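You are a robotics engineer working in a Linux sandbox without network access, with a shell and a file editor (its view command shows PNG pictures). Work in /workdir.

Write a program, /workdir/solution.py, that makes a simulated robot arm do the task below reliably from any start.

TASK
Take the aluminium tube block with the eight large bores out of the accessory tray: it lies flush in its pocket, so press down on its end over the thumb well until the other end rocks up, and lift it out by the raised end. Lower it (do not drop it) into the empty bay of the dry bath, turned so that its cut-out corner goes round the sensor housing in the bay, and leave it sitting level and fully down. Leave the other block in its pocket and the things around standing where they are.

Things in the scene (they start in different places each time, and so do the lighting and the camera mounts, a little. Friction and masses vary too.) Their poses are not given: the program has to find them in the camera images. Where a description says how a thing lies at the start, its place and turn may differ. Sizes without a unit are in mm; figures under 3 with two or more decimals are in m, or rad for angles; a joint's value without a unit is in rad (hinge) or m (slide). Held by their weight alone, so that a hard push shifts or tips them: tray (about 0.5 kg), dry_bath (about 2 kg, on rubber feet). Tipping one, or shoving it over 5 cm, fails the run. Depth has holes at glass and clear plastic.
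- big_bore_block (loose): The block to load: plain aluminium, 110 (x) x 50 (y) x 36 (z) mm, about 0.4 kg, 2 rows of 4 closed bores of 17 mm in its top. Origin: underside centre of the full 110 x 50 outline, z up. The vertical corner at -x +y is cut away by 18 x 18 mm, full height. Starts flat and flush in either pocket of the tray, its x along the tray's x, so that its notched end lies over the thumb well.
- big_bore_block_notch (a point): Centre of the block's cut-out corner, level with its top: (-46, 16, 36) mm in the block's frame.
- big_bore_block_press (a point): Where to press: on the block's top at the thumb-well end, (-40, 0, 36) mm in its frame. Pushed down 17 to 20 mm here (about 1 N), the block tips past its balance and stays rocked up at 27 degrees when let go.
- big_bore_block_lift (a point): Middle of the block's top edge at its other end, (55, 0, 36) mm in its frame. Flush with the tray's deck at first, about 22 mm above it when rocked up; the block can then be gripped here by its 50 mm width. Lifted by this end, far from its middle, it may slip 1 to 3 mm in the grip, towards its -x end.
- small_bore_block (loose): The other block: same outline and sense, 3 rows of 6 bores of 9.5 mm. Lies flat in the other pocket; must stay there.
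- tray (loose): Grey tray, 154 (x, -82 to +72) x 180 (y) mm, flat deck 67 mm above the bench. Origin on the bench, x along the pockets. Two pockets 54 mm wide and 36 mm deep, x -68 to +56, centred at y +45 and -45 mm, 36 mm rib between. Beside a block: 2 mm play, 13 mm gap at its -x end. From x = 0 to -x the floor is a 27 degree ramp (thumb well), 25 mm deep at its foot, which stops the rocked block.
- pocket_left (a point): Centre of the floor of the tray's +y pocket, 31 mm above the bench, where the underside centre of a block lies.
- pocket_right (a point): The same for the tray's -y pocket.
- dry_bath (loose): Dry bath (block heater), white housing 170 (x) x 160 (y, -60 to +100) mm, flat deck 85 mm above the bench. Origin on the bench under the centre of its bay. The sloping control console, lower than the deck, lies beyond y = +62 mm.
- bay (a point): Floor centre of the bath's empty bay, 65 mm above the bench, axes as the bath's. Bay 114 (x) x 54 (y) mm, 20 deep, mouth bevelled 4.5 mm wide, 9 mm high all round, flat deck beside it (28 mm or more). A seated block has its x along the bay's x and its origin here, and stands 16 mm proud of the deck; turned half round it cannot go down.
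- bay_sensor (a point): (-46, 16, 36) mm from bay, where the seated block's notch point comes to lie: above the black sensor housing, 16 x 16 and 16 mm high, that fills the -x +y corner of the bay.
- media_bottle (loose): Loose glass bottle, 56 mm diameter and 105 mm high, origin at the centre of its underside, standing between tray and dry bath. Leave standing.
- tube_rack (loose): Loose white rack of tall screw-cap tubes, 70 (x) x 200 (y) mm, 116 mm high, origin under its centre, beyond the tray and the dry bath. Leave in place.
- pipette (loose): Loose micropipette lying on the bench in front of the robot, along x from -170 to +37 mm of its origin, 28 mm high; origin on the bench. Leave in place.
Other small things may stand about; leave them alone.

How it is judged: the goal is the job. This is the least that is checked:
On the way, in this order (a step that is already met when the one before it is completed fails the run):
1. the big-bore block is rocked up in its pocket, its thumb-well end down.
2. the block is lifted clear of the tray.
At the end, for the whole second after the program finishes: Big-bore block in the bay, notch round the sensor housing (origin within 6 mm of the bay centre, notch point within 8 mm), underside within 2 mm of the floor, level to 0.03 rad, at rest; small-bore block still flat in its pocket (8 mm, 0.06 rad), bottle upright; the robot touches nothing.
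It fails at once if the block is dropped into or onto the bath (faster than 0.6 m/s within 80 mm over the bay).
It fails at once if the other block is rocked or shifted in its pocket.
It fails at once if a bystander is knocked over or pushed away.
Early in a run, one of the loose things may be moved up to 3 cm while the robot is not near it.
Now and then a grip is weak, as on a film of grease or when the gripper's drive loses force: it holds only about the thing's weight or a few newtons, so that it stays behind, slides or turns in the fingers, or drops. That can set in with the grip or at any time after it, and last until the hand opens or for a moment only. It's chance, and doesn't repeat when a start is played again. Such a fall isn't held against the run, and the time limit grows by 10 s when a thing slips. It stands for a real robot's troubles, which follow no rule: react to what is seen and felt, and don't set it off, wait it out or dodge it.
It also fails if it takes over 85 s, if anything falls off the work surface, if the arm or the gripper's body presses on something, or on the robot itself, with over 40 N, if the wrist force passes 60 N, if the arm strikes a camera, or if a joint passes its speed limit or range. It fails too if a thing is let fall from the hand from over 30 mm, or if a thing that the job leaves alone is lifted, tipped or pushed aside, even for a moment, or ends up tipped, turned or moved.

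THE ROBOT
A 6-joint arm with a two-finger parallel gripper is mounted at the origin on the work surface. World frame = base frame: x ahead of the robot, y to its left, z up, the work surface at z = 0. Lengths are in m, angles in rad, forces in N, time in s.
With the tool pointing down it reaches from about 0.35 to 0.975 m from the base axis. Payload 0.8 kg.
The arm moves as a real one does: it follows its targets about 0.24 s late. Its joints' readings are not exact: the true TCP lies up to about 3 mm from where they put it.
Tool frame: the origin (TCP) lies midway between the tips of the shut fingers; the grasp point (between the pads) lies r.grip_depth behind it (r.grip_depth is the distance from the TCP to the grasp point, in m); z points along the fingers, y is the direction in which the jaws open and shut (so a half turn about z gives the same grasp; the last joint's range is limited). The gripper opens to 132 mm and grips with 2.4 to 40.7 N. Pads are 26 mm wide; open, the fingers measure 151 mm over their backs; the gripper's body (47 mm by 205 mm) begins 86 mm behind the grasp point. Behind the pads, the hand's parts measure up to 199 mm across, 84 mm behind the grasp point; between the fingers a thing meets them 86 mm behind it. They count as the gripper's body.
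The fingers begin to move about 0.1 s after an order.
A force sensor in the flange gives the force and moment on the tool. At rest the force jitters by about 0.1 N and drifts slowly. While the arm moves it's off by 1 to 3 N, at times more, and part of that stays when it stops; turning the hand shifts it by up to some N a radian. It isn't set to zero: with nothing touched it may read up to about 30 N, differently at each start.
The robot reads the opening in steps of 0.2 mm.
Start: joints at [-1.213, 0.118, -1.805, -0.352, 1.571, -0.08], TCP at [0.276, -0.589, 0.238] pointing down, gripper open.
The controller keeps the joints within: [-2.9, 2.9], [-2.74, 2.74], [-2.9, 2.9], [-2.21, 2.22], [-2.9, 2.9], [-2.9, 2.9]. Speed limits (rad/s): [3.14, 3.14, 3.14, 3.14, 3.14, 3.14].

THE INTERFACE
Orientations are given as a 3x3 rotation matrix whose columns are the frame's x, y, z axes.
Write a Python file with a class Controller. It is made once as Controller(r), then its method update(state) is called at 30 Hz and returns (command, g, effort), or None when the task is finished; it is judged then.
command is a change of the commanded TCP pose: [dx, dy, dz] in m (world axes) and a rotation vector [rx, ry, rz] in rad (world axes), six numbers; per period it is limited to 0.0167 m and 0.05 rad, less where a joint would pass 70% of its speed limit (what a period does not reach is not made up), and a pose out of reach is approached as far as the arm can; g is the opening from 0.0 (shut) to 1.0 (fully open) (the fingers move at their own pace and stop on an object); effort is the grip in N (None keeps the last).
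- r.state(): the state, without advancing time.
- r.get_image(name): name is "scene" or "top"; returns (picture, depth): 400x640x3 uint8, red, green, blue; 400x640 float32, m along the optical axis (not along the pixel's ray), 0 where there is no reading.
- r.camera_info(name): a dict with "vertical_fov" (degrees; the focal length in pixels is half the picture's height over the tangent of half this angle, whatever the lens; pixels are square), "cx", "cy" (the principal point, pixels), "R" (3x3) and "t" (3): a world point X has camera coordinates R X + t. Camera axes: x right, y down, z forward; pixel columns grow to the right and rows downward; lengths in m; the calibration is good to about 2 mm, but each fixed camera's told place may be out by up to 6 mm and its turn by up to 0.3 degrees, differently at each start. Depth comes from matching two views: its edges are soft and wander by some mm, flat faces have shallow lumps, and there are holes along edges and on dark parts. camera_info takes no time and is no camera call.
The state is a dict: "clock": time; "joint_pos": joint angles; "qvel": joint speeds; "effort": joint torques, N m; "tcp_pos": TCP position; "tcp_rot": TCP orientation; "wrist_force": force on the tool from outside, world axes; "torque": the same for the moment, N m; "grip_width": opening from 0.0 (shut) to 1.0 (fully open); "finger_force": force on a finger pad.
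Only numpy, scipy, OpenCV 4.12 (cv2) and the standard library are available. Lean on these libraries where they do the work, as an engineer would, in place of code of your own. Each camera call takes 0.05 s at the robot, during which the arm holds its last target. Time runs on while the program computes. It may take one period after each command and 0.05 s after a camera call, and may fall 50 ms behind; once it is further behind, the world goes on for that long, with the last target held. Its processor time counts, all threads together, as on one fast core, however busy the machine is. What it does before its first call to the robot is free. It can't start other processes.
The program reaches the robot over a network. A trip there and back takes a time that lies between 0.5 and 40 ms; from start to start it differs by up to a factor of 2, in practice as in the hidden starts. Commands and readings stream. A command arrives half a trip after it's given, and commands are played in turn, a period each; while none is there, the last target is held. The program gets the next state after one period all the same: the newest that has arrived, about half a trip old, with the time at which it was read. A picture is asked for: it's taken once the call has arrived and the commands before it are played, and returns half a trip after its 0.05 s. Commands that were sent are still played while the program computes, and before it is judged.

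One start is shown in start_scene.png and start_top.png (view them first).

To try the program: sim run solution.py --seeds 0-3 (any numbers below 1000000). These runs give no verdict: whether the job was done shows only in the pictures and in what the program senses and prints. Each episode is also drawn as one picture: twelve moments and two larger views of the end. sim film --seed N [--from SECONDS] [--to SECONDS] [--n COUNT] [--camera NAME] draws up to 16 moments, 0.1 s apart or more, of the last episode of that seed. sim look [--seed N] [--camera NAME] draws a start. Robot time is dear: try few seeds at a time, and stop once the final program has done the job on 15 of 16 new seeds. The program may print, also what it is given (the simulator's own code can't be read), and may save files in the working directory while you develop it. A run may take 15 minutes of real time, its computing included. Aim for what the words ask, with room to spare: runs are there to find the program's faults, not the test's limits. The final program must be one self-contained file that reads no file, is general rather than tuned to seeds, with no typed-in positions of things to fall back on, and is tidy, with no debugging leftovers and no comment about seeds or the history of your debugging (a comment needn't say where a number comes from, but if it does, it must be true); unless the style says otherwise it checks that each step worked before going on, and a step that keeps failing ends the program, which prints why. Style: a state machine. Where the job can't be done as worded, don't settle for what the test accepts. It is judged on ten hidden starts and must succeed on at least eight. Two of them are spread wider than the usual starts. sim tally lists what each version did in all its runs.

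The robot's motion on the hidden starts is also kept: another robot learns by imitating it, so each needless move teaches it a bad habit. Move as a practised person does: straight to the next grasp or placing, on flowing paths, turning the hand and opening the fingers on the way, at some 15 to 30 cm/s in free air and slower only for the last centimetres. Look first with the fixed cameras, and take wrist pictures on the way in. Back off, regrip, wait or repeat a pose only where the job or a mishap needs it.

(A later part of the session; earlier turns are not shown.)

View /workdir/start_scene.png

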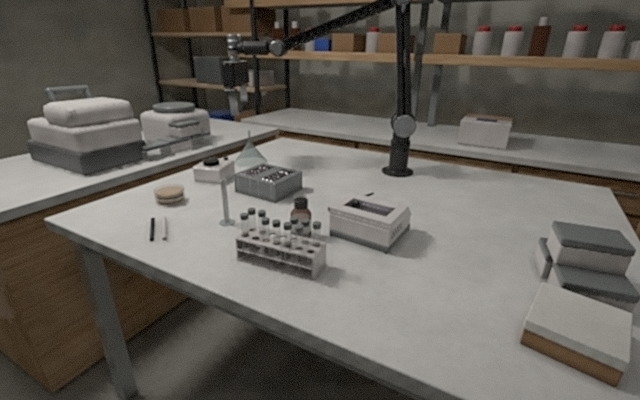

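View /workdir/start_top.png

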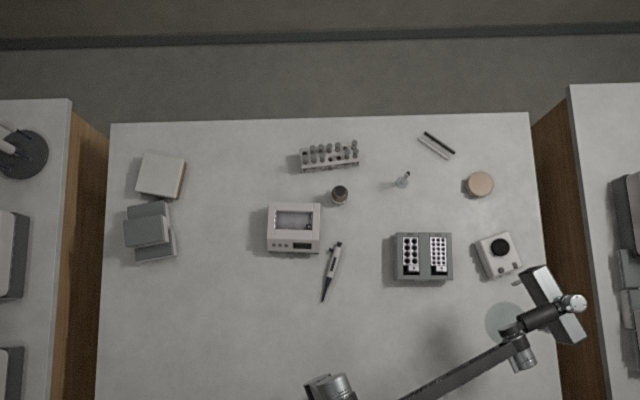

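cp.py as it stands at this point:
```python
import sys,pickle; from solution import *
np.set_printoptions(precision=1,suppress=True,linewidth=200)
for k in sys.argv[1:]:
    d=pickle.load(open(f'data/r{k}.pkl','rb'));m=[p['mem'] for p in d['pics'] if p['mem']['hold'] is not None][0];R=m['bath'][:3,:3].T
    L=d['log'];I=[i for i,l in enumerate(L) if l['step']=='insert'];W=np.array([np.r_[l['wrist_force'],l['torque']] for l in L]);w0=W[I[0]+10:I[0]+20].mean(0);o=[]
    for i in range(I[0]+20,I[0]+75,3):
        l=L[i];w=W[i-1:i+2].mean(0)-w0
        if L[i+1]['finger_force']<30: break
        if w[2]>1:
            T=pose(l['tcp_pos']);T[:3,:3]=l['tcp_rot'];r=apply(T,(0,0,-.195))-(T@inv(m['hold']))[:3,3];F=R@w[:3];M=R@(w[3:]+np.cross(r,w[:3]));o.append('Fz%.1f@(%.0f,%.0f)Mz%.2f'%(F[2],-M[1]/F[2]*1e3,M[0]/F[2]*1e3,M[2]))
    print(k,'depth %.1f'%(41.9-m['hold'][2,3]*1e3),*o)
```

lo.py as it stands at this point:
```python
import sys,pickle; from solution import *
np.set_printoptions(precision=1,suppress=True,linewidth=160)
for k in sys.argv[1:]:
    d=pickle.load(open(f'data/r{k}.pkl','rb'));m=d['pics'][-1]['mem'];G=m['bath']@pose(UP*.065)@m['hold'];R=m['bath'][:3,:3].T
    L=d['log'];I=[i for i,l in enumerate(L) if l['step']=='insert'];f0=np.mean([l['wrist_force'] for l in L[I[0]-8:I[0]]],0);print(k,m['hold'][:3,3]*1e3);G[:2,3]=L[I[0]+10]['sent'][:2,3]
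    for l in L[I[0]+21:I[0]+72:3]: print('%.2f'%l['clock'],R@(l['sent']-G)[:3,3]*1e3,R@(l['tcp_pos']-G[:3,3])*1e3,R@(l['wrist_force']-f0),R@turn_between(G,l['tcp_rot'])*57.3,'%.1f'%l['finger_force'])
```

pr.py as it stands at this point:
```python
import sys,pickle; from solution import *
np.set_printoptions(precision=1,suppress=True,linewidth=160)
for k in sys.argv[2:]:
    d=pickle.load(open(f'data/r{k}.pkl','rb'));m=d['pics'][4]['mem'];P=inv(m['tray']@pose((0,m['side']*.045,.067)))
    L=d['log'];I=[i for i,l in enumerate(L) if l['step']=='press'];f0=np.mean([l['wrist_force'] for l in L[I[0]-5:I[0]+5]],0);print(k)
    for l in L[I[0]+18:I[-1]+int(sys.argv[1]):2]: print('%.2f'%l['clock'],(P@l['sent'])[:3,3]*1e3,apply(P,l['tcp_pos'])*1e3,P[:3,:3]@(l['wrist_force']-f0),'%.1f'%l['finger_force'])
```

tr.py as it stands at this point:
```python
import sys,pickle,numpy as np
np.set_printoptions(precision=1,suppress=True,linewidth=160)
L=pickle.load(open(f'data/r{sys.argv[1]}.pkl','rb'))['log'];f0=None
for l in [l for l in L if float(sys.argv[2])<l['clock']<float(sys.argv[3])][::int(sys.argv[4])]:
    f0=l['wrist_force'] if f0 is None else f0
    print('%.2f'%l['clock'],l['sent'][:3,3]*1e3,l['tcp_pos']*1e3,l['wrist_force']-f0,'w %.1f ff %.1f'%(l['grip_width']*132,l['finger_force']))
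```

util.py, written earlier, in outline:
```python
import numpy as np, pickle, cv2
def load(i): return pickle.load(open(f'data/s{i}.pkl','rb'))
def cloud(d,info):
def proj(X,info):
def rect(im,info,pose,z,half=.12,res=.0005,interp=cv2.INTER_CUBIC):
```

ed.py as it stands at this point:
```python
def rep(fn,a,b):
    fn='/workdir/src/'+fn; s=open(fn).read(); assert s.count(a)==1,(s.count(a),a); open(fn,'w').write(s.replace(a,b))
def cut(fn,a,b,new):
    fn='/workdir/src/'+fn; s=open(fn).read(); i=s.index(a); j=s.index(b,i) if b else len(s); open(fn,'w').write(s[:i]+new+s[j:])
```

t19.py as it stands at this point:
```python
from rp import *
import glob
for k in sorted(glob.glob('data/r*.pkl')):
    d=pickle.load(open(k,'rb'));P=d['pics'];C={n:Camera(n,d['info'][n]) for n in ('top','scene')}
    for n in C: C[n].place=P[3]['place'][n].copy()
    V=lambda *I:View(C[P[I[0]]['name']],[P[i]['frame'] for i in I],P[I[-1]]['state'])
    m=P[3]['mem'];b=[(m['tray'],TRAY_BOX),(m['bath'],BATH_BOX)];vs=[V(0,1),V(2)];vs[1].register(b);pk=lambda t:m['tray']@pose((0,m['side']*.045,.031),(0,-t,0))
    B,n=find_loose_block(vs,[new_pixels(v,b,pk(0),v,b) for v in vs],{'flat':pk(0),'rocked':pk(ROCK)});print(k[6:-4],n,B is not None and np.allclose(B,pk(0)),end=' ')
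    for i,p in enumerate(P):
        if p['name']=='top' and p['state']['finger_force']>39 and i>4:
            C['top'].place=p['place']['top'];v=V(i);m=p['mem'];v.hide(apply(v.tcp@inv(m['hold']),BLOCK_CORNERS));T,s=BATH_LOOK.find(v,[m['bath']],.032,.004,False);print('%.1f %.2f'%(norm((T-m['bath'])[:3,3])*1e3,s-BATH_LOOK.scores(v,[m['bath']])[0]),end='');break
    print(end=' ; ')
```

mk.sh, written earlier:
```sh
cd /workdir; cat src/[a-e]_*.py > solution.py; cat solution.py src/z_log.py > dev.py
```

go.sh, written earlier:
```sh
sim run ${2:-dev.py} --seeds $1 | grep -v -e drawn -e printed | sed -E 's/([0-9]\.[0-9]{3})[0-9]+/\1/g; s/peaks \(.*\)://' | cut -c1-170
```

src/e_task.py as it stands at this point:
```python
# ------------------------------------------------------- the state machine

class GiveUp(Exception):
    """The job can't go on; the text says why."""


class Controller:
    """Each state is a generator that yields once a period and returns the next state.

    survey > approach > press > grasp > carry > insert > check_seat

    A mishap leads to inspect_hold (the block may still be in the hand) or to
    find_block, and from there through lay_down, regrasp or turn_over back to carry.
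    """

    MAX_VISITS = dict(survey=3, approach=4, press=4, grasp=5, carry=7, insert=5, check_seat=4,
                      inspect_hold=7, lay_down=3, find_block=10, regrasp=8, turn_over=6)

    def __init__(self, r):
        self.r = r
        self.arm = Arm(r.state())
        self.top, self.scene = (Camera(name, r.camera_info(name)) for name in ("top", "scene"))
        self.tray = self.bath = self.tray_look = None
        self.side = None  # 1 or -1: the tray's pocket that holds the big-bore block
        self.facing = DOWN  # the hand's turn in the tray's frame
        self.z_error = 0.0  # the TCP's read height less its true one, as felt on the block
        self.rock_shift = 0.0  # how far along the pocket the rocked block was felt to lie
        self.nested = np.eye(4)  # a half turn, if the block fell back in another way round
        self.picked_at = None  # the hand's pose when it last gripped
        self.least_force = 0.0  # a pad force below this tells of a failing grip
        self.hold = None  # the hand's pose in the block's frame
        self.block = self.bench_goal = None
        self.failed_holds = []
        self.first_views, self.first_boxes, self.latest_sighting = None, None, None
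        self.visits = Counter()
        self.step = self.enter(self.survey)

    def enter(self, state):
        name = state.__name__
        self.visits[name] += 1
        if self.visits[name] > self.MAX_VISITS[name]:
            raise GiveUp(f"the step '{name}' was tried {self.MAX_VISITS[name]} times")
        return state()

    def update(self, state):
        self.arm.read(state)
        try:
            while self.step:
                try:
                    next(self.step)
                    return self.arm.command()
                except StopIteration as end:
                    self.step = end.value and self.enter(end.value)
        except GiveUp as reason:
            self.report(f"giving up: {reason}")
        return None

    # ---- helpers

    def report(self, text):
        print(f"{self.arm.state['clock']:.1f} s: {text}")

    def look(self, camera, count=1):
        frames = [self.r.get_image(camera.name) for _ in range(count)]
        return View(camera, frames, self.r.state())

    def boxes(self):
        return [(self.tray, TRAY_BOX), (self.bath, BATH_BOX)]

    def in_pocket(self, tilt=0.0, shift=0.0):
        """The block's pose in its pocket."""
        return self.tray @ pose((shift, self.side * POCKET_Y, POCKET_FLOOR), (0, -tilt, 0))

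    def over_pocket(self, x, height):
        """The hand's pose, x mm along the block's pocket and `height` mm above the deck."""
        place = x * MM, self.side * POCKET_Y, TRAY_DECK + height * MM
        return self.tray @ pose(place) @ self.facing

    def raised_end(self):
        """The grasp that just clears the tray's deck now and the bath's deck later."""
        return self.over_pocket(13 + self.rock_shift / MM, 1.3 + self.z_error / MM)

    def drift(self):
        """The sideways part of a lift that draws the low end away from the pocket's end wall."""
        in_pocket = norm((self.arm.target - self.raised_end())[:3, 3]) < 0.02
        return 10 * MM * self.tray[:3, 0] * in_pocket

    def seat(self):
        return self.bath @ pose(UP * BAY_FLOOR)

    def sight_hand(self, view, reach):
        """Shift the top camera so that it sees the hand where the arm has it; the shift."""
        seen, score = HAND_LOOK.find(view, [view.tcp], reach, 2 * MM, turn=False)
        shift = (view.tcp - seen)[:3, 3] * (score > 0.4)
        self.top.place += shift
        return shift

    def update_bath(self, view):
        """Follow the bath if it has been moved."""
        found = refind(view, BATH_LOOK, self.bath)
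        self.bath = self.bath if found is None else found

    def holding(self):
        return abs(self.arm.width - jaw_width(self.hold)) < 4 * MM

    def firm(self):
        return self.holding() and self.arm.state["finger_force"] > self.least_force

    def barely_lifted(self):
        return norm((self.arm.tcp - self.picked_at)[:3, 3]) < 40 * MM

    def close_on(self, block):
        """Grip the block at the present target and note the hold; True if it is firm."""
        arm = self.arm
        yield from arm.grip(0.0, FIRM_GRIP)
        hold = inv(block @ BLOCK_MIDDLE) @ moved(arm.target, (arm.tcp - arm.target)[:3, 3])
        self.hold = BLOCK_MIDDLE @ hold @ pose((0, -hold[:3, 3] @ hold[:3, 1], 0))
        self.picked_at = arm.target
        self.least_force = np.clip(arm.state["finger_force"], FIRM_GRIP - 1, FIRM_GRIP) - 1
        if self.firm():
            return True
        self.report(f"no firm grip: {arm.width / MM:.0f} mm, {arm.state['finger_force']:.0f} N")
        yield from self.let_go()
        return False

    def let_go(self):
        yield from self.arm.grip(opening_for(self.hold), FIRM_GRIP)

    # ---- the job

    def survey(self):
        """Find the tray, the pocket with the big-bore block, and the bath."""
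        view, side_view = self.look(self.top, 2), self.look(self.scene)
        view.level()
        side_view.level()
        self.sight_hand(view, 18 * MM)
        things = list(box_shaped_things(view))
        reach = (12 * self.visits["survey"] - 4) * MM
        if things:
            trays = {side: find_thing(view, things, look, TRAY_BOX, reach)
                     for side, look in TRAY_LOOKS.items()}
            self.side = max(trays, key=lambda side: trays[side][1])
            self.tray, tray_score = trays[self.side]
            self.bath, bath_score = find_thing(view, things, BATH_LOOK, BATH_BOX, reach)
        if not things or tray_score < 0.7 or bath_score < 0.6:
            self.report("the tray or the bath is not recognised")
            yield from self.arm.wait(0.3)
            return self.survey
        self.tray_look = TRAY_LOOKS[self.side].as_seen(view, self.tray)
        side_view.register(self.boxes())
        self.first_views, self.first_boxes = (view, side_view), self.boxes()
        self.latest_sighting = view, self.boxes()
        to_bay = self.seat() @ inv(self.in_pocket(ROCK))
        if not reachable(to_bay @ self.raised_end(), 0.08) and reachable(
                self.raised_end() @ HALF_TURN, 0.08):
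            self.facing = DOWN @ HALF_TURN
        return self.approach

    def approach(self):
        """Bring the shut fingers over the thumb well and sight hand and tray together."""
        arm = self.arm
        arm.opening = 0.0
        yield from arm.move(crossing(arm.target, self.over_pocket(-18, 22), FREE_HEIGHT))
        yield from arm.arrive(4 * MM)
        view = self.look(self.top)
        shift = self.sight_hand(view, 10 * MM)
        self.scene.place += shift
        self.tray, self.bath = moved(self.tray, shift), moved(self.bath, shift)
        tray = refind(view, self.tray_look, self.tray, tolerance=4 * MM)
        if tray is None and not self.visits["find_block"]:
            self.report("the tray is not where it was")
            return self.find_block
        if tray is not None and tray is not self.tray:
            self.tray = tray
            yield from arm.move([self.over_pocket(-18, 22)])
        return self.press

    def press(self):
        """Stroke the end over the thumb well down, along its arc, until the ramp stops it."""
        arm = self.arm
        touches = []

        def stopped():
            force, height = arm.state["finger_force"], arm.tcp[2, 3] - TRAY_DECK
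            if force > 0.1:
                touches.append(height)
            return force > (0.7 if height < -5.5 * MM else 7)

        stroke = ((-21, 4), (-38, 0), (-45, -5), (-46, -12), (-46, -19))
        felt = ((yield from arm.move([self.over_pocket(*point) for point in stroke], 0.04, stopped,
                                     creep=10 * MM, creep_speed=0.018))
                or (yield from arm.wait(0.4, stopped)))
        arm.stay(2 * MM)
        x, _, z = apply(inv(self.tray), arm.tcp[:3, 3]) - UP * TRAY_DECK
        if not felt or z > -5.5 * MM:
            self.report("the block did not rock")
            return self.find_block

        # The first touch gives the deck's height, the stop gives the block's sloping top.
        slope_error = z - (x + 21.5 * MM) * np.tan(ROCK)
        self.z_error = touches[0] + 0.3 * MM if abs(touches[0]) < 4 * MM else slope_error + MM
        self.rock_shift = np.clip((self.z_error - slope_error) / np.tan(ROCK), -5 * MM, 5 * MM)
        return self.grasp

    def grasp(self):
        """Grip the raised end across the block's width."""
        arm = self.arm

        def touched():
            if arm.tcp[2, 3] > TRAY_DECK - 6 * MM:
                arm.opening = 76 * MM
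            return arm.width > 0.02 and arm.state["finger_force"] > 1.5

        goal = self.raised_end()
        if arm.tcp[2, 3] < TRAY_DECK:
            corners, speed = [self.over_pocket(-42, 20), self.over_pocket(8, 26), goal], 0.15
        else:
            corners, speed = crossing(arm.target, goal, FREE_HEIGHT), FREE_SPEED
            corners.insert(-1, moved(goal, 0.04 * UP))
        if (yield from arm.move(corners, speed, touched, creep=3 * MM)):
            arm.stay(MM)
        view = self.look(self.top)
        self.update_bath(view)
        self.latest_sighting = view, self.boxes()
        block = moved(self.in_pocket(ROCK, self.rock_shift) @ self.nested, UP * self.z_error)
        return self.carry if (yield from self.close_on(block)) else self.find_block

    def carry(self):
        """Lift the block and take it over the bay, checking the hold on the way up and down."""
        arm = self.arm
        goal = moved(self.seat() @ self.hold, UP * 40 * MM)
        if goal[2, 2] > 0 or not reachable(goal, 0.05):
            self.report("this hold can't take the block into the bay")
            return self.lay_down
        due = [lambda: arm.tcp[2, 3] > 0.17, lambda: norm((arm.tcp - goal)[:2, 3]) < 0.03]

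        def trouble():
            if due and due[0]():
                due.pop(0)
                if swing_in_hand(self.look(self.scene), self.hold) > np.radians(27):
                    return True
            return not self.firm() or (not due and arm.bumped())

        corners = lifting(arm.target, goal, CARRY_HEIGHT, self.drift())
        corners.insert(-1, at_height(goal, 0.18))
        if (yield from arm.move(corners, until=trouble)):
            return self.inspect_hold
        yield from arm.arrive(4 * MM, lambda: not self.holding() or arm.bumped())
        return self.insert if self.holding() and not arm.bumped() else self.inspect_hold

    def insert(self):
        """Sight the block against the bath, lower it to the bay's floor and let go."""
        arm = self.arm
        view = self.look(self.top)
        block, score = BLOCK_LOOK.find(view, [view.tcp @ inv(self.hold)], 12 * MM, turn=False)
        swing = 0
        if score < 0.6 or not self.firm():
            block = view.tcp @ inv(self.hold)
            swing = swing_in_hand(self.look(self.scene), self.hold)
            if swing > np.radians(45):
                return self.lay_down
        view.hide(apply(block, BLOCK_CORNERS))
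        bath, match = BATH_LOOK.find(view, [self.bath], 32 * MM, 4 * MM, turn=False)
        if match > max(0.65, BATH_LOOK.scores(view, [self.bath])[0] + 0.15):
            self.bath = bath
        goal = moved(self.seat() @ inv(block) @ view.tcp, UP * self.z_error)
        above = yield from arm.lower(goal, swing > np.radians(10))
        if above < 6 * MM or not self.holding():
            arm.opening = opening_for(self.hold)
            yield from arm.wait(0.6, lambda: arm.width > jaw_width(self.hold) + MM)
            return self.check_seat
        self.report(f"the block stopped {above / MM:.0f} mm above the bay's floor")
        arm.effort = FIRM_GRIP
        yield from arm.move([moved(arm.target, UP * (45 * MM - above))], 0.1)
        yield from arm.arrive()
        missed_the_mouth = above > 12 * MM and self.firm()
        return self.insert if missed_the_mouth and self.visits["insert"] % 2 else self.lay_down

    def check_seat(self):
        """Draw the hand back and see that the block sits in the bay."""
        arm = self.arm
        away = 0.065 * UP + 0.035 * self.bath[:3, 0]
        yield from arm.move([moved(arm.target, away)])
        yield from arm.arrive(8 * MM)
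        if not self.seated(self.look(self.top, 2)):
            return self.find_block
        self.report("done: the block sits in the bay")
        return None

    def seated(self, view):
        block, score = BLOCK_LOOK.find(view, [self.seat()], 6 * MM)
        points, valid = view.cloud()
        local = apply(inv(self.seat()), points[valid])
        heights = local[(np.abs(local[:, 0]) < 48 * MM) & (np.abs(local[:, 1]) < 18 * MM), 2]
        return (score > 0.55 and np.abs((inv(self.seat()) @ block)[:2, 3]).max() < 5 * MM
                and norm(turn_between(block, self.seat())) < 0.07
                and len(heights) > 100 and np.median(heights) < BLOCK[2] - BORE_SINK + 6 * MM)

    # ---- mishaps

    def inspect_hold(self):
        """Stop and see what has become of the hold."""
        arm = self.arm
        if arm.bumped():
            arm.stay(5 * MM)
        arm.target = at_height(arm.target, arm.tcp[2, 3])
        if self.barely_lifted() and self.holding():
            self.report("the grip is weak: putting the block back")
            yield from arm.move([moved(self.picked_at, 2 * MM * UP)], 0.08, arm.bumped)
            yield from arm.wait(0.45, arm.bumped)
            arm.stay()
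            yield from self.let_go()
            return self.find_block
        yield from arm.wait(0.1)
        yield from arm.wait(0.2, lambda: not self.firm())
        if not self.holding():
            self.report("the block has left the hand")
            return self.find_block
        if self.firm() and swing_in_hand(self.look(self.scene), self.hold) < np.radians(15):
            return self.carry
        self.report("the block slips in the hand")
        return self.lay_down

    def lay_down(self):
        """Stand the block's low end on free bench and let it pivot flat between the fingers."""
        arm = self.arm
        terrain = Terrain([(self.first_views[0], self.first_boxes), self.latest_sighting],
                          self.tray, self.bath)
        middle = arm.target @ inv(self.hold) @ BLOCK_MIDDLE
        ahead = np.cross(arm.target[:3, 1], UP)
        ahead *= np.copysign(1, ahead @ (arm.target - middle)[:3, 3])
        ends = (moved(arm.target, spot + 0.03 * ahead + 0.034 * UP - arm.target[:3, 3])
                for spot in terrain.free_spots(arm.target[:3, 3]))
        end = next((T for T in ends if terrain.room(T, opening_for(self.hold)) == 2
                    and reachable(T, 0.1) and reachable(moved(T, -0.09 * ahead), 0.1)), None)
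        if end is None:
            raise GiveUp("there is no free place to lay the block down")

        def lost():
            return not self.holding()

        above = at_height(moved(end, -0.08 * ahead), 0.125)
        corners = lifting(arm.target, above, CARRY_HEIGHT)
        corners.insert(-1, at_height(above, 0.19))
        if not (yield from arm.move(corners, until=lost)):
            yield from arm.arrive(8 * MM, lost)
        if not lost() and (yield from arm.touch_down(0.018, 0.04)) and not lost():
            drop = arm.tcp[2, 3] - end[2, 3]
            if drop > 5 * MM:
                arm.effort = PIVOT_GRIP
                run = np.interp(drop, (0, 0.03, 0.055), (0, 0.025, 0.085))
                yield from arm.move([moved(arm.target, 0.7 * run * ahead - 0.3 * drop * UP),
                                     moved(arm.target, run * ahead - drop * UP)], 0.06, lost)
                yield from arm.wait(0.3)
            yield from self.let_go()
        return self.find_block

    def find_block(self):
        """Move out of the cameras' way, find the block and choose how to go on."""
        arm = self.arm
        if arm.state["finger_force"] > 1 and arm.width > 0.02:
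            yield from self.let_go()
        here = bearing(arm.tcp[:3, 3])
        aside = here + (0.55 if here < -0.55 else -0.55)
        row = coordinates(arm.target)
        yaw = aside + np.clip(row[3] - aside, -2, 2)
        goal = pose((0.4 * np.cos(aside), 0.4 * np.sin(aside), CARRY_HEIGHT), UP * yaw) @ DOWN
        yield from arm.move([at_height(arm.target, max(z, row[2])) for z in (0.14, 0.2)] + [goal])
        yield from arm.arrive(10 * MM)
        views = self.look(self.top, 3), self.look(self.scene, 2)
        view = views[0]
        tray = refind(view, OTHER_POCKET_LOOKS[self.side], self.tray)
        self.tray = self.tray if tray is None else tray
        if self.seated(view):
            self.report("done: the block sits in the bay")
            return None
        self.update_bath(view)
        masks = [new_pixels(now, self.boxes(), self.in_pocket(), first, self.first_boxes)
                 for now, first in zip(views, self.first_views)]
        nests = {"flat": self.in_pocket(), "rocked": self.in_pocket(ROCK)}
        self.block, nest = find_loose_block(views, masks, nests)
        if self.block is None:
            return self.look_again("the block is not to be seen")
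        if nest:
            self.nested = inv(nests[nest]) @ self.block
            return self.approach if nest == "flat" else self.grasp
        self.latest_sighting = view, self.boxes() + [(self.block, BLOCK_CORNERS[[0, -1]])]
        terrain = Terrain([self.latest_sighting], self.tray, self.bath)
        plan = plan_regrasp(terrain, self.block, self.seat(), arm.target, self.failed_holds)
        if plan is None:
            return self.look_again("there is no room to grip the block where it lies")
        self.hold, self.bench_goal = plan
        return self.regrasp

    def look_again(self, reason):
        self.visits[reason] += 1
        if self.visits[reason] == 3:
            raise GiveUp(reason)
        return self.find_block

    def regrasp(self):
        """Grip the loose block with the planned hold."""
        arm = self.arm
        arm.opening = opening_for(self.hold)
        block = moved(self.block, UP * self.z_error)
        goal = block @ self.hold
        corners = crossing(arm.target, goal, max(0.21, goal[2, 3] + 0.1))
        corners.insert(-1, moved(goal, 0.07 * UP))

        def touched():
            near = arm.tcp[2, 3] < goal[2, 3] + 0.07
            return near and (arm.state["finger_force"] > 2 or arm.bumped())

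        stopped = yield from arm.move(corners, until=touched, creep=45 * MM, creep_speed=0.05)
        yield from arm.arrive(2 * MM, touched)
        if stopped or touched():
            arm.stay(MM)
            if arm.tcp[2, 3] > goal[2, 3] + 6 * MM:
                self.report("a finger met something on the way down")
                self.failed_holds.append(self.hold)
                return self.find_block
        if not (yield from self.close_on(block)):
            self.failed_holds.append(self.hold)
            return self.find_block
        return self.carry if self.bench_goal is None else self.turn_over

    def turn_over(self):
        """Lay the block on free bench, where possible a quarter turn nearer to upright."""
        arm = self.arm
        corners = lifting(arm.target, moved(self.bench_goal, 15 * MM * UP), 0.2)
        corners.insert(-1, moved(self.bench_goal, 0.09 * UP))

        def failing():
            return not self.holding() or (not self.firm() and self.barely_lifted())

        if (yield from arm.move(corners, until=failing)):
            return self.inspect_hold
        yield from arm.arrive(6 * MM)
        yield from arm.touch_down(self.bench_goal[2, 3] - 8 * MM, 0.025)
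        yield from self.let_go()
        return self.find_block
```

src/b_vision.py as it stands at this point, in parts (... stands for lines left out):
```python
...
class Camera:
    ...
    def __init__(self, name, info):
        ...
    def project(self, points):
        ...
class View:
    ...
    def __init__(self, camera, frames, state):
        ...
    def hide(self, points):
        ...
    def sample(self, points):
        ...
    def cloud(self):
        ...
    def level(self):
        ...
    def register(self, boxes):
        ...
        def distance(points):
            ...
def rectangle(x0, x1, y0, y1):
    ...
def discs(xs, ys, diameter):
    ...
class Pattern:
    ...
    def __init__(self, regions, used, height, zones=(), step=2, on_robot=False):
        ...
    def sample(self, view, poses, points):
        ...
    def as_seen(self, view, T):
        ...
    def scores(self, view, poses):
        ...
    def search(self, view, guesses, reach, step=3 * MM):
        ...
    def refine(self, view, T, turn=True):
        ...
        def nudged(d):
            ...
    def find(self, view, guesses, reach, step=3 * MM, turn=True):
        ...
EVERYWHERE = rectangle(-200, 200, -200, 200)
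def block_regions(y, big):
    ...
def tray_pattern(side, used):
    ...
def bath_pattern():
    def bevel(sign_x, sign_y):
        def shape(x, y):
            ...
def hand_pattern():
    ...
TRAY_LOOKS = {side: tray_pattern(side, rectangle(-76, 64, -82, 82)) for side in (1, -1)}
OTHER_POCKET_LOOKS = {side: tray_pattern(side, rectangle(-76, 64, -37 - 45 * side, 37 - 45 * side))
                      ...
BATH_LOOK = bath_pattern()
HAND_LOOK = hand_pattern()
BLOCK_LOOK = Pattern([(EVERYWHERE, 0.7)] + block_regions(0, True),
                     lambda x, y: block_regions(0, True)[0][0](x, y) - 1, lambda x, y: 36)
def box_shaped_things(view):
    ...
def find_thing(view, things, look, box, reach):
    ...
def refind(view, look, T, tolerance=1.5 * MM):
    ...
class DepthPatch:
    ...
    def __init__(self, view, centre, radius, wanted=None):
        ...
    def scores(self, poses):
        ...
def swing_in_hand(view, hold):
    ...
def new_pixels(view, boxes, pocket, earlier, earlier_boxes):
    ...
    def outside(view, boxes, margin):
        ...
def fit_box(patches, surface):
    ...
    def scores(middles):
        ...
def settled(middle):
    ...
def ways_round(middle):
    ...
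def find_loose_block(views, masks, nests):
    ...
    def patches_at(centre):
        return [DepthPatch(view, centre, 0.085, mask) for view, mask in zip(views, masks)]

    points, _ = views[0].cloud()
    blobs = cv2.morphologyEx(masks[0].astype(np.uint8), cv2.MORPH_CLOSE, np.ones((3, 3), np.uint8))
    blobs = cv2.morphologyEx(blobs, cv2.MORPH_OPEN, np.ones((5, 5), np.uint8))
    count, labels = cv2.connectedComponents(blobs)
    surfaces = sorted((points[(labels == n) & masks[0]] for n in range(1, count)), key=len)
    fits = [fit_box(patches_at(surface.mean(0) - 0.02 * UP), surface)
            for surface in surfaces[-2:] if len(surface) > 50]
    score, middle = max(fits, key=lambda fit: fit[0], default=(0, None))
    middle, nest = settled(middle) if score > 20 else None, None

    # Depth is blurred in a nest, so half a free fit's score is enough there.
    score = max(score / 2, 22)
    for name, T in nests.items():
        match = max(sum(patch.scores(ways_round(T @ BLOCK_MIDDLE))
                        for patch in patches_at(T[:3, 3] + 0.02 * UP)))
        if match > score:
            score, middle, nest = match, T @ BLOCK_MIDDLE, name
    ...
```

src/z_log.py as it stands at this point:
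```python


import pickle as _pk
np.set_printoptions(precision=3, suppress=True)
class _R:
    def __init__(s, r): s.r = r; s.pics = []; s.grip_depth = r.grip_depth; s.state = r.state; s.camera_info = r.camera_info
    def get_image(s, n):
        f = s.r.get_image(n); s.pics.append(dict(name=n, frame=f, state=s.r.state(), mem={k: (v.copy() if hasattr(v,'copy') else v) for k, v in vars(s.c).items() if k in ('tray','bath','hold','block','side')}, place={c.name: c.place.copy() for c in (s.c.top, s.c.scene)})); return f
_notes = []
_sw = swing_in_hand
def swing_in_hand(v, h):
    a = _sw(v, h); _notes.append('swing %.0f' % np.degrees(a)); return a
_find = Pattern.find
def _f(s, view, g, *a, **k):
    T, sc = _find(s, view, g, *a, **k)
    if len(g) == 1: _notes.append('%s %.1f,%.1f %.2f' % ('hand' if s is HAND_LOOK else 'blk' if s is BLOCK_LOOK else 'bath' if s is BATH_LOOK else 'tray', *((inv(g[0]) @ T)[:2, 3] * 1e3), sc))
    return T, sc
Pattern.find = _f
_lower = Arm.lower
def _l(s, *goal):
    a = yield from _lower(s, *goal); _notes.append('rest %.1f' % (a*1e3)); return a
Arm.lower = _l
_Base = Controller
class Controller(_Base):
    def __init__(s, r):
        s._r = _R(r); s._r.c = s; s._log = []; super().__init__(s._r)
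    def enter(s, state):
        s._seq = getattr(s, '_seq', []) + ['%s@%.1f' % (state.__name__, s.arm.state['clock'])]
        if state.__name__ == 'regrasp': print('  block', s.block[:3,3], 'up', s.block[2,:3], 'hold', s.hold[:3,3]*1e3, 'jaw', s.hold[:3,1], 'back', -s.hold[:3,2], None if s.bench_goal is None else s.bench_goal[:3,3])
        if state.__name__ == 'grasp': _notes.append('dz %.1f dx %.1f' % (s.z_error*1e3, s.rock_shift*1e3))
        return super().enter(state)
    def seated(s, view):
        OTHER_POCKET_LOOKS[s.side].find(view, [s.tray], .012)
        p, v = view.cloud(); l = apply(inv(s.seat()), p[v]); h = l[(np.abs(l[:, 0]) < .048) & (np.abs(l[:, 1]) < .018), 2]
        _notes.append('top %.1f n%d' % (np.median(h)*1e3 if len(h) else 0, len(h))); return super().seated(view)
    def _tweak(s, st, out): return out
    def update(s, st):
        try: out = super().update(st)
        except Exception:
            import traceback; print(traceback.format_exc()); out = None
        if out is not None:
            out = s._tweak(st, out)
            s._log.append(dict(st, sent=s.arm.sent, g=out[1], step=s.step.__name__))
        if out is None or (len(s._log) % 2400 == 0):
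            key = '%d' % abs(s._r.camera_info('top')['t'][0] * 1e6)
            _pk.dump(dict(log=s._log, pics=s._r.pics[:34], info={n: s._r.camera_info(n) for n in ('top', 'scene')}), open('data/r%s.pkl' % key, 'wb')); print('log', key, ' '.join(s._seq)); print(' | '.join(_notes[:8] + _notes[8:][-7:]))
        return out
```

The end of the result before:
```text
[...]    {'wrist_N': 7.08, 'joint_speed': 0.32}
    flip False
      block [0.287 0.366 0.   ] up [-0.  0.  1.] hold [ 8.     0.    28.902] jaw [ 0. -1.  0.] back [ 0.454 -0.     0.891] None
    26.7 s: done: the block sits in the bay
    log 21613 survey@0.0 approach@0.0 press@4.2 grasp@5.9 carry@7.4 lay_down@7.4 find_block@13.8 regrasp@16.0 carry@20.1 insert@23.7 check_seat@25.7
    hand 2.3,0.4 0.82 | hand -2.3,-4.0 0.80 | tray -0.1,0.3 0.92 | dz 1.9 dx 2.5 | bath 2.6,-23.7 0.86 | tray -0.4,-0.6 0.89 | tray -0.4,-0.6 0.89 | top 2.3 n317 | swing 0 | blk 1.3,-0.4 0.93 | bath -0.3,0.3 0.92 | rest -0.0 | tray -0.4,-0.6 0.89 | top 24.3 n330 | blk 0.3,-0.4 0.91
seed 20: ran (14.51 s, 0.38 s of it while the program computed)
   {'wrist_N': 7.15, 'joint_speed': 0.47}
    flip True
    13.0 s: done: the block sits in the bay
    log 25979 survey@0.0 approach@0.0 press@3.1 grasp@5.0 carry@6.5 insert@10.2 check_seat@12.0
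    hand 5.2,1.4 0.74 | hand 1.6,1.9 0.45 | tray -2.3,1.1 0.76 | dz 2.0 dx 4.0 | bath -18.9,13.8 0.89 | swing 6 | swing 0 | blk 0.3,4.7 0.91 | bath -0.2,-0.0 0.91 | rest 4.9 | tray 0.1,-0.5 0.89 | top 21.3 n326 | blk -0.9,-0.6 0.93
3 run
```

```bash
cd /workdir; python3 cp.py 25979 12532; python3 lo.py 25979 | tail -12; python3 pr.py 6 25979 | tail -9; python3 tr.py 25979 5.9 7.2 3; sed -n '164p;828p' solution.py
```

```text
25979 depth 13.9 Fz1.8@(111,17)Mz-0.01
12532 depth 12.9 Fz2.4@(48,-4)Mz0.01
11.52 [-0.   0.1  4.5] [-0.3 -0.7 10. ] [0.  1.3 3.6] [-0.4  0.1 -0.5] 40.6
11.62 [-0.   0.1  3.6] [-0.8 -0.7  8.4] [-0.4 -0.4  1.4] [-0.3  0.2 -0.3] 6.0
11.72 [-0.   0.2  2.8] [-1.2 -0.8  8. ] [0.5 1.1 4. ] [-0.3  0.5 -0.2] 6.0
11.82 [0.2 0.6 2.7] [-0.8 -0.9  7.3] [0.7 1.8 4.5] [-0.   0.7  0.4] 6.0
11.92 [-0.5 -0.9  7.3] [-0.4 -0.9  5.9] [0.1 1.2 4. ] [-0.1  0.4  0.3] 6.0
12.02 [-0.3 -0.9  7.8] [ 0.2 -1.3  5.7] [-0.2  0.3  3.6] [-0.2  0.1  0.2] 0.0
12.12 [ 2.3 -0.9 12.6] [-0.2 -0.4  5. ] [-0.2 -0.3  3.8] [0.  0.1 0.1] 0.0
12.22 [ 7.7 -0.9 22.7] [-0.1  0.7  4. ] [-0.1 -0.   4. ] [0.3 0.  0.1] 0.0
12.32 [16.  -0.9 38. ] [-0.1  3.3  4.5] [-0.6 -0.1  3.4] [ 0.7  0.  -0.2] 0.0
12.42 [24.8 -0.9 54.4] [ 0.2  4.7 11. ] [-0.5  0.3  1.6] [ 0.8 -0.  -0.5] 0.0
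12.52 [30.8 -0.9 65.5] [ 4.6  2.4 25.3] [-0.3 -0.2  1.9] [ 0.5 -0.  -0.7] 0.0
12.62 [33.9 -0.9 71.4] [14.9  1.3 39.4] [ 0.3 -0.3  3.2] [ 0.3 -0.1 -0.4] 0.0
4.57 [-45.9   0.  -12.9] [-45.   -0.   -8.2] [ 0.3  0.6 -0.5] 0.0
4.63 [-45.9   0.  -14.1] [-45.2  -0.2  -8.5] [ 0.2 -0.  -0.7] 0.0
4.70 [-46.    0.  -15.3] [-45.1  -0.5  -8.4] [ 0.2 -0.2 -0.2] 0.0
4.77 [-46.    0.  -16.5] [-45.2  -0.6  -8.5] [ 0.1 -0.1 -0.6] 0.0
4.83 [-46.    0.  -17.7] [-45.   -0.8  -8.6] [ 0.1 -0.  -0.1] 0.0
4.90 [-46.    0.  -18.9] [-44.8  -0.8  -9.7] [-0.1 -0.  -0.3] 0.0
4.97 [-46.   0. -19.] [-45.3  -0.5 -11.9] [-0.1  0.2  0. ] 0.3
5.03 [-44.9  -0.6  -8.4] [-45.1  -1.3 -12.1] [-3.4  2.6  5.7] 3.4
5.10 [-44.2  -0.5  -4. ] [-45.   -2.6 -12.2] [-2.8  2.3  6.4] 3.7
5.93 [ 606.5 -286.8   70.8] [ 601.1 -282.1   79.1] [0. 0. 0.] w 69.5 ff 0.0
6.03 [ 606.7 -286.8   70.3] [ 601.6 -286.8   74.5] [-1.6 -0.1  0.2] w 75.3 ff 0.0
6.20 [ 606.7 -286.8   70.3] [ 601.5 -293.8   71.6] [-1.1 -1.   1. ] w 76.0 ff 0.0
6.30 [ 606.7 -286.8   70.3] [ 605.3 -288.    70.9] [-1.8  0.6  1.4] w 66.3 ff 0.0
6.40 [ 606.7 -286.8   70.3] [ 605.9 -287.6   70.8] [-0.3 -0.4 -0.7] w 49.0 ff 40.8
6.50 [ 607.1 -286.9   70.6] [ 606.1 -287.3   70.7] [-1.3 -0.1  1.2] w 49.0 ff 40.7
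6.60 [ 610.1 -288.1   74.9] [ 606.1 -287.5   70.7] [-1.4  0.   1.4] w 49.0 ff 40.7
6.70 [ 613.8 -289.    85.7] [ 606.2 -287.9   70.7] [-2.3  0.6  0.9] w 49.0 ff 40.6
6.80 [ 617.2 -289.1  102.8] [ 606.2 -288.1   71. ] [-1.6  0.1 -1.7] w 49.0 ff 40.6
6.90 [ 620.3 -288.7  126.1] [ 607.7 -287.6   73.3] [-1.  -0.3 -4. ] w 49.0 ff 40.6
7.00 [ 622.2 -288.4  153.8] [ 611.3 -285.    83.3] [-1.7 -0.3 -2.7] w 49.0 ff 40.6
7.10 [ 622.9 -288.3  181.8] [ 614.2 -287.3  102.3] [-1.3 -0.6 -5.1] w 49.0 ff 40.6
                             (apply(self.tcp, (0, 0, -0.27)), apply(self.tcp, (0, 0, -0.19)), 0.025)):
            tip = up * (BLOCK[top] / 2 + (13 * abs(np.sin(angle)) - depth) * MM) + along * shift * MM
```

```bash
cd /workdir; i=0; for t in 4.7 5.1 5.5 5.9 6.2 6.3 6.4 6.6; do f=$(sim film --seed 20 --from $t --to $(python3 -c "print($t+.1)") --n 1 --camera scene | awk '{print $NF}'); cp $f pics/f$i.png; i=$((i+1)); done; python3 - <<'E'
from util import *
d=pickle.load(open('data/r25979.pkl','rb'));o=[]
for i in range(8):
    im=cv2.imread(f'pics/f{i}.png');s=im.shape[0]/400;u,v=proj(np.array([.6,-.285,.08]),d['info']['scene'])*s;print(im.shape,end='')
    o.append(cv2.resize(cv2.getRectSubPix(im,(int(50*s),int(40*s)),(u,v)),(400,320),interpolation=cv2.INTER_CUBIC))
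cv2.imwrite('pics/a.png',np.clip(np.vstack([np.hstack(o[:4]),np.hstack(o[4:])])*1.5,0,255).astype(np.uint8))
E
```

View /workdir/pics/a.png

```text
(450, 1200, 3)(450, 1200, 3)(450, 1200, 3)(450, 1200, 3)(450, 1200, 3)(450, 1200, 3)(450, 1200, 3)(450, 1200, 3)
```

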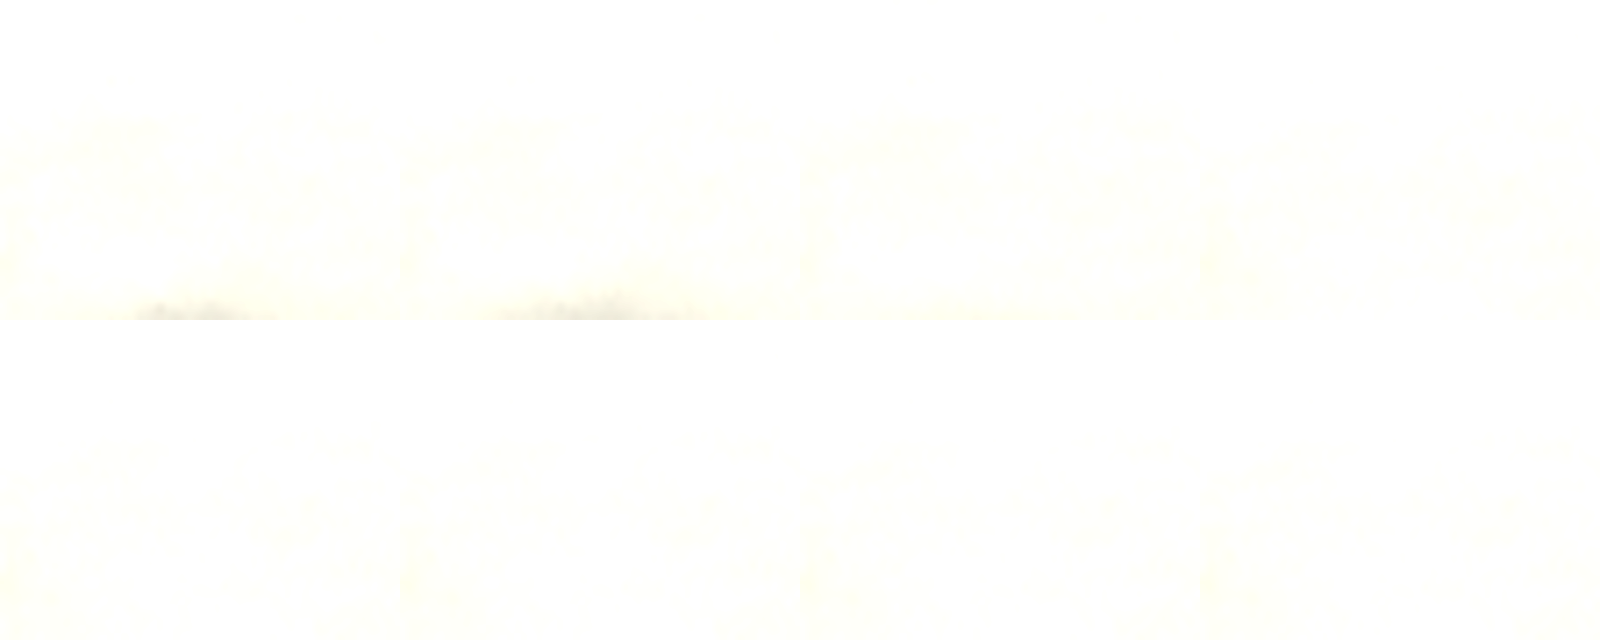

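```bash
cd /workdir; python3 - <<'E'
from util import *
d=pickle.load(open('data/r25979.pkl','rb'));o=[]
for i in range(8):
    im=cv2.imread(f'pics/f{i}.png');u,v=(proj(np.array([.6,-.285,.08]),d['info']['scene'])-[322,200])*1.125+[300,225]
    o.append(cv2.resize(cv2.getRectSubPix(im,(50,40),(u,v)),(400,320),interpolation=cv2.INTER_CUBIC))
cv2.imwrite('pics/a.png',np.clip(np.vstack([np.hstack(o[:4]),np.hstack(o[4:])])*1.4,0,255).astype(np.uint8))
E
python3 tr.py 25979 5.0 6.5 1 | cut -c1-100
```

View /workdir/pics/a.png

```text
5.03 [ 545.5 -296.3   58.6] [ 545.4 -297.    54.9] [0. 0. 0.] w 0.4 ff 3.4
5.07 [ 545.7 -296.2   60.5] [ 545.5 -297.9   54.8] [ 0.2 -0.3  0.8] w 0.4 ff 3.6
5.10 [ 546.2 -296.1   63. ] [ 545.7 -298.2   54.8] [ 0.6 -0.1  0.8] w 0.4 ff 3.7
5.13 [ 546.9 -295.9   66.1] [ 545.7 -298.2   54.8] [ 0.7 -0.5  0.3] w 0.4 ff 3.3
5.17 [ 548.  -295.7   69.8] [ 545.7 -298.2   54.8] [ 1.1 -0.5  0.4] w 0.4 ff 3.4
5.20 [ 549.7 -295.3   73.9] [ 545.6 -298.1   54.9] [ 2.3 -2.  -0.5] w 0.4 ff 2.6
5.23 [ 552.2 -294.9   78.2] [ 545.3 -298.    55. ] [ 4.8 -2.9 -2.2] w 0.4 ff 0.9
5.27 [ 555.4 -294.4   82. ] [ 543.5 -297.    54.2] [ 4.7 -2.3 -4.4] w 0.4 ff 0.6
5.30 [ 559.2 -293.7   85.2] [ 541.  -295.8   53.2] [ 3.9 -3.  -4.7] w 0.4 ff 0.4
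5.33 [ 563.6 -293.1   87.5] [ 539.2 -294.6   52.8] [ 3.6 -2.8 -6.7] w 0.4 ff 0.0
5.37 [ 568.2 -292.4   89.1] [ 538.4 -294.    53.7] [ 2.7 -2.4 -8. ] w 0.4 ff 0.0
5.40 [ 573.1 -291.6   90. ] [ 539.3 -294.7   56.6] [ 2.5 -2.4 -7.9] w 0.4 ff 0.0
5.43 [ 578.  -290.9   90.3] [ 541.7 -296.4   61.1] [ 2.4 -1.2 -7.3] w 0.4 ff 0.0
5.47 [ 583.  -290.2   90.1] [ 544.9 -298.5   66.5] [ 2.2 -1.9 -5.8] w 0.4 ff 0.0
5.50 [ 587.8 -289.5   89.1] [ 548.5 -300.7   71.7] [ 2.8 -2.6 -5.8] w 0.4 ff 0.0
5.53 [ 592.4 -288.8   87.3] [ 552.3 -301.9   76.2] [ 1.8 -3.8 -4.9] w 0.4 ff 0.0
5.57 [ 596.5 -288.2   84.8] [ 557.5 -299.8   79.8] [ 3.3 -2.6 -5.7] w 1.1 ff 0.0
5.60 [ 599.5 -287.8   82. ] [ 562.5 -296.9   83. ] [ 2.2 -2.4 -6.1] w 5.0 ff 0.0
5.63 [ 601.8 -287.5   79.3] [ 568.  -294.6   86.1] [ 2.7 -1.7 -5.2] w 10.1 ff 0.0
5.67 [ 603.4 -287.2   77. ] [ 574.  -293.    88.8] [ 2.4 -1.8 -5.1] w 16.2 ff 0.0
5.70 [ 604.4 -287.1   75.1] [ 579.7 -291.6   90.6] [ 2.  -2.1 -4.9] w 22.7 ff 0.0
5.73 [ 605.1 -287.    73.8] [ 584.7 -290.2   91. ] [ 2.7 -2.4 -4.7] w 29.3 ff 0.0
5.77 [ 605.5 -286.9   73. ] [ 589.  -288.4   90. ] [ 3.6 -2.3 -4.1] w 36.2 ff 0.0
5.80 [ 605.7 -286.9   72.6] [ 592.6 -286.1   88. ] [ 3.4 -1.9 -5.6] w 42.9 ff 0.0
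5.83 [ 605.9 -286.9   72.1] [ 595.6 -283.7   85.5] [ 3.8 -2.3 -6.2] w 49.7 ff 0.0
5.87 [ 606.1 -286.8   71.7] [ 598.2 -281.1   82.8] [ 3.1  0.5 -3.8] w 56.6 ff 1.4
5.90 [ 606.3 -286.8   71.2] [ 601.3 -278.3   80.9] [ 4.4  1.  -5.3] w 63.4 ff 0.0
5.93 [ 606.5 -286.8   70.8] [ 601.1 -282.1   79.1] [ 4.5 -2.2 -6.9] w 69.5 ff 0.0
5.97 [ 606.7 -286.8   70.3] [ 600.4 -285.3   77.5] [ 2.9 -2.  -5.9] w 72.8 ff 0.0
6.00 [ 606.7 -286.8   70.3] [ 600.8 -286.4   75.8] [ 3.2 -1.7 -6.2] w 74.5 ff 0.0
6.03 [ 606.7 -286.8   70.3] [ 601.6 -286.8   74.5] [ 2.9 -2.3 -6.6] w 75.3 ff 0.0
6.13 [ 606.7 -286.8   70.3] [ 601.6 -291.6   72.2] [ 3.7 -1.8 -5.8] w 75.8 ff 0.0
6.17 [ 606.7 -286.8   70.3] [ 601.1 -293.7   71.9] [ 3.6 -2.7 -5.6] w 76.0 ff 0.0
6.20 [ 606.7 -286.8   70.3] [ 601.5 -293.8   71.6] [ 3.4 -3.2 -5.9] w 76.0 ff 0.0
6.23 [ 606.7 -286.8   70.3] [ 602.9 -291.8   71.3] [ 4.  -2.1 -5.5] w 75.3 ff 0.0
6.27 [ 606.7 -286.8   70.3] [ 604.2 -289.9   71.1] [ 3.6 -1.7 -5.7] w 71.6 ff 0.0
6.30 [ 606.7 -286.8   70.3] [ 605.3 -288.    70.9] [ 2.7 -1.5 -5.5] w 66.3 ff 0.0
6.33 [ 606.7 -286.8   70.3] [ 605.9 -287.2   70.8] [ 3.2 -2.6 -6.1] w 60.2 ff 0.0
6.37 [ 606.7 -286.8   70.3] [ 606.  -286.9   70.7] [ 2.9 -2.1 -6. ] w 53.7 ff 0.0
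6.40 [ 606.7 -286.8   70.3] [ 605.9 -287.6   70.8] [ 4.3 -2.6 -7.5] w 49.0 ff 40.8
6.43 [ 606.7 -286.8   70.3] [ 606.  -287.4   70.8] [ 3.  -2.8 -5.9] w 49.0 ff 40.6
6.47 [ 606.7 -286.8   70.3] [ 606.  -287.2   70.7] [ 3.2 -2.7 -6.1] w 49.0 ff 40.7
```

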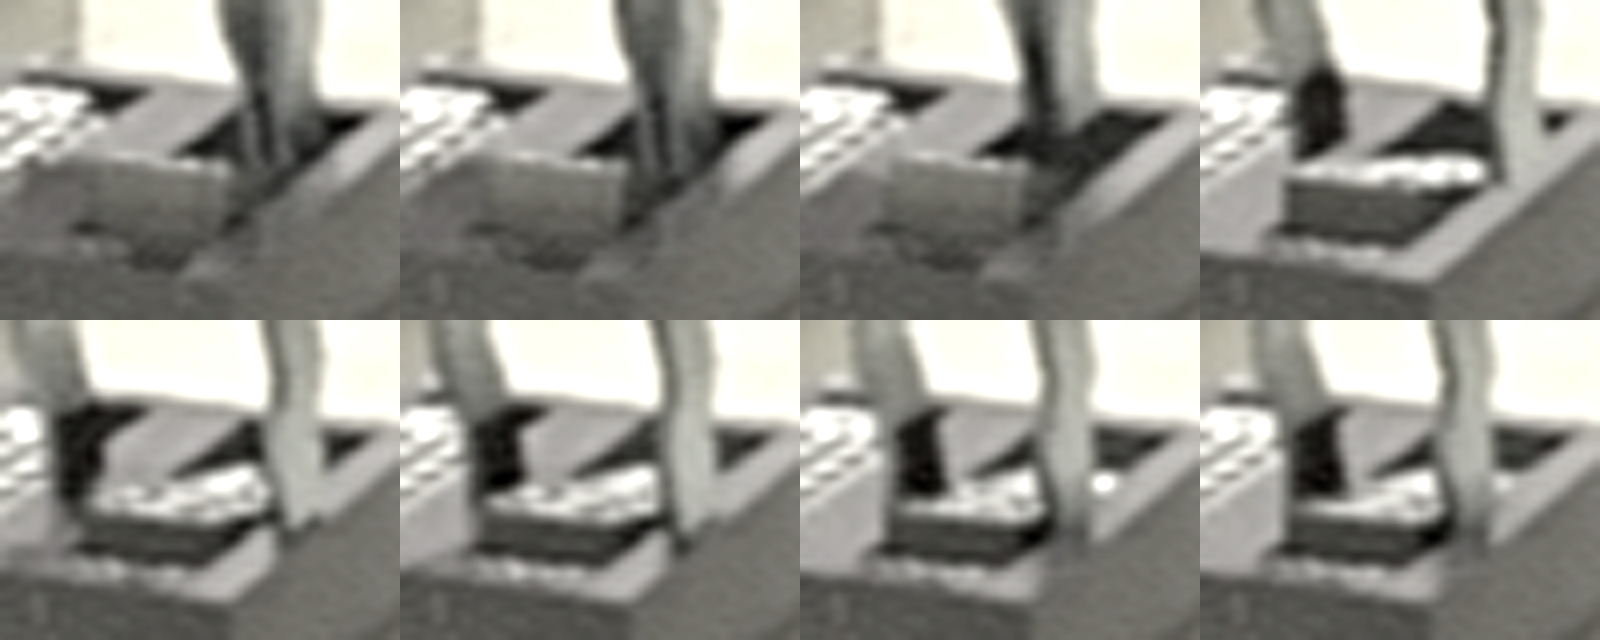

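```bash
cd /workdir; python3 - <<'E'
from ed import *
f='e_task.py'
rep(f,"""            if arm.tcp[2, 3] > TRAY_DECK - 6 * MM:
                arm.opening = 76 * MM
            return arm.width > 0.02 and""","""            # The fingers part as they leave the pocket, to be wide open over the raised end.
            if arm.target[2, 3] > TRAY_DECK + 8 * MM or arm.opening:
                arm.opening = 76 * MM if arm.tcp[2, 3] > TRAY_DECK - 4 * MM else 20 * MM
            return arm.width > 0.03 and""")
rep(f,"[self.over_pocket(-42, 20), self.over_pocket(8, 26), goal], 0.15","[self.over_pocket(-38, 22), moved(goal, 32 * MM * UP), goal], 0.11")
f='b_vision.py'
rep(f,"""                             (apply(self.tcp, (0, 0, -0.27)), apply(self.tcp, (0, 0, -0.19)), 0.025)):""","""                             (*apply(self.tcp, [(0, 0, -0.27), (0, 0, -0.19)]), 0.025)):""")
rep(f,"        if match > score:\n","        match += 60 * max(BLOCK_LOOK.find(views[0], [T], 6 * MM, turn=False)[1] - 0.5, 0)\n        if match > score:\n")
rep('d_plan.py',"- depth) * MM) + along * shift * MM","- depth) * MM)\n            tip += along * shift * MM")
rep('z_log.py',"        return super().enter","        if state.__name__ == 'carry': _notes.append('w %.1f graze %.1f' % (s.arm.width*1e3, max([l['finger_force'] for l in s._log[-45:] if l['grip_width'] > .1 and l['g'] > 0] + [0])))\n        return super().enter")
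E
sh mk.sh; python3 t19.py | grep -o 'flat True' | wc -l; python3 rp.py keep/p2662 keep/q2662 keep/q35046 keep/s28422 | cut -c1-24 | tr '\n' ';'; echo; sh go.sh 20,24,25,27; sim tally | tail -3
```

```text
22
keep/p2662 6 rocked (arr;keep/p2662 11 rocked (ar;keep/p2662 16 rocked (ar;keep/q2662 5 rocked (arr;keep/q2662 10 rocked (ar;keep/q2662 15 rocked (ar;keep/q35046 5 rocked (ar;keep/q35046 10 rocked (a;keep/q35046 15 rocked (a;keep/s28422 5 None (arra;keep/s28422 10 None (arr;keep/s28422 15 None (arr;
seed 20: ran (14.55 s, 0.32 s of it while the program computed)
   {'wrist_N': 7.2, 'joint_speed': 0.19}
    13.1 s: done: the block sits in the bay
    log 25979 survey@0.0 approach@0.0 press@2.8 grasp@4.7 carry@6.4 insert@10.2 check_seat@12.0
    hand 5.2,1.4 0.74 | hand -1.6,-1.8 0.43 | tray -2.1,0.9 0.75 | dz 2.0 dx 4.1 | bath -19.0,13.8 0.89 | w 49.5 graze 0.0 | swing 0 | swing 0 | blk -4.2,4.8 0.94 | bath -0.1,-0.1 0.91 | rest 3.5 | tray -0.5,-0.5 0.89 | top 20.9 n322 | blk -1.0,-0.4 0.93
seed 24: ran (14.37 s, 0.28 s of it while the program computed)
   {'wrist_N': 11.04, 'joint_speed': 0.21}
    12.8 s: done: the block sits in the bay
    log 6912 survey@0.0 approach@0.0 press@2.8 grasp@4.5 carry@6.3 insert@9.8 check_seat@11.8
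    hand -9.1,-1.9 0.85 | hand -2.0,-4.6 0.67 | tray 0.0,0.0 0.91 | dz 1.3 dx 2.2 | bath -29.4,-5.0 0.85 | w 49.5 graze 0.0 | swing 0 | swing 0 | blk -5.8,-0.8 0.83 | bath 0.6,-0.9 0.64 | rest 0.7 | tray 0.3,-0.6 0.89 | top 21.3 n318 | blk 0.3,0.1 0.71
seed 25: ran (22.93 s, 0.72 s of it while the program computed)
   {'wrist_N': 6.26, 'joint_speed': 0.52}
    7.6 s: the grip is weak: putting the block back
    21.4 s: done: the block sits in the bay
    log 6915 survey@0.0 approach@0.0 press@4.1 grasp@5.8 carry@7.5 inspect_hold@7.6 find_block@8.8 grasp@11.2 carry@14.5 insert@18.3 check_seat@20.4
    hand -1.7,-1.1 0.82 | hand -5.9,5.1 0.72 | tray 0.1,-0.0 0.99 | dz 1.4 dx 0.7 | bath -17.3,-10.5 0.87 | w 49.5 graze 0.0 | tray 0.6,0.3 0.96 | tray 0.6,0.3 0.96 | swing 0 | blk -1.6,-2.0 0.93 | bath -0.8,-0.3 0.78 | rest -0.1 | tray -1.2,-2.6 0.95 | top 23.8 n337 | blk -2.6,-0.1 0.92
seed 27: ran (15.1 s, 0.4 s of it while the program computed)
   {'wrist_N': 7.86, 'joint_speed': 0.29}
    13.6 s: done: the block sits in the bay
    log 9521 survey@0.0 approach@0.0 press@3.4 grasp@5.2 carry@7.0 insert@10.4 check_seat@12.4
    hand 7.2,-2.9 0.80 | hand -4.0,-3.6 0.79 | tray -0.0,0.1 0.99 | dz 1.7 dx 1.0 | bath -19.5,-19.9 0.85 | w 49.5 graze 0.0 | swing 0 | swing 0 | blk -5.4,0.6 0.95 | bath 0.4,-0.6 0.68 | rest 0.5 | tray 0.7,-0.4 0.91 | top 24.4 n333 | blk 1.7,-1.6 0.94
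4 run
version 13, force.py: 3 runs, on seeds 6,11,20; peak wrist force 7 N, highest fall 1 mm, largest shift of a thing to be left alone 1 mm
version 14, dev.py: 4 runs, on seeds 20,24-25,27; peak wrist force 11 N, highest fall 0 mm, largest shift of a thing to be left alone 4 mm
The program as it stands hasn't run.
```

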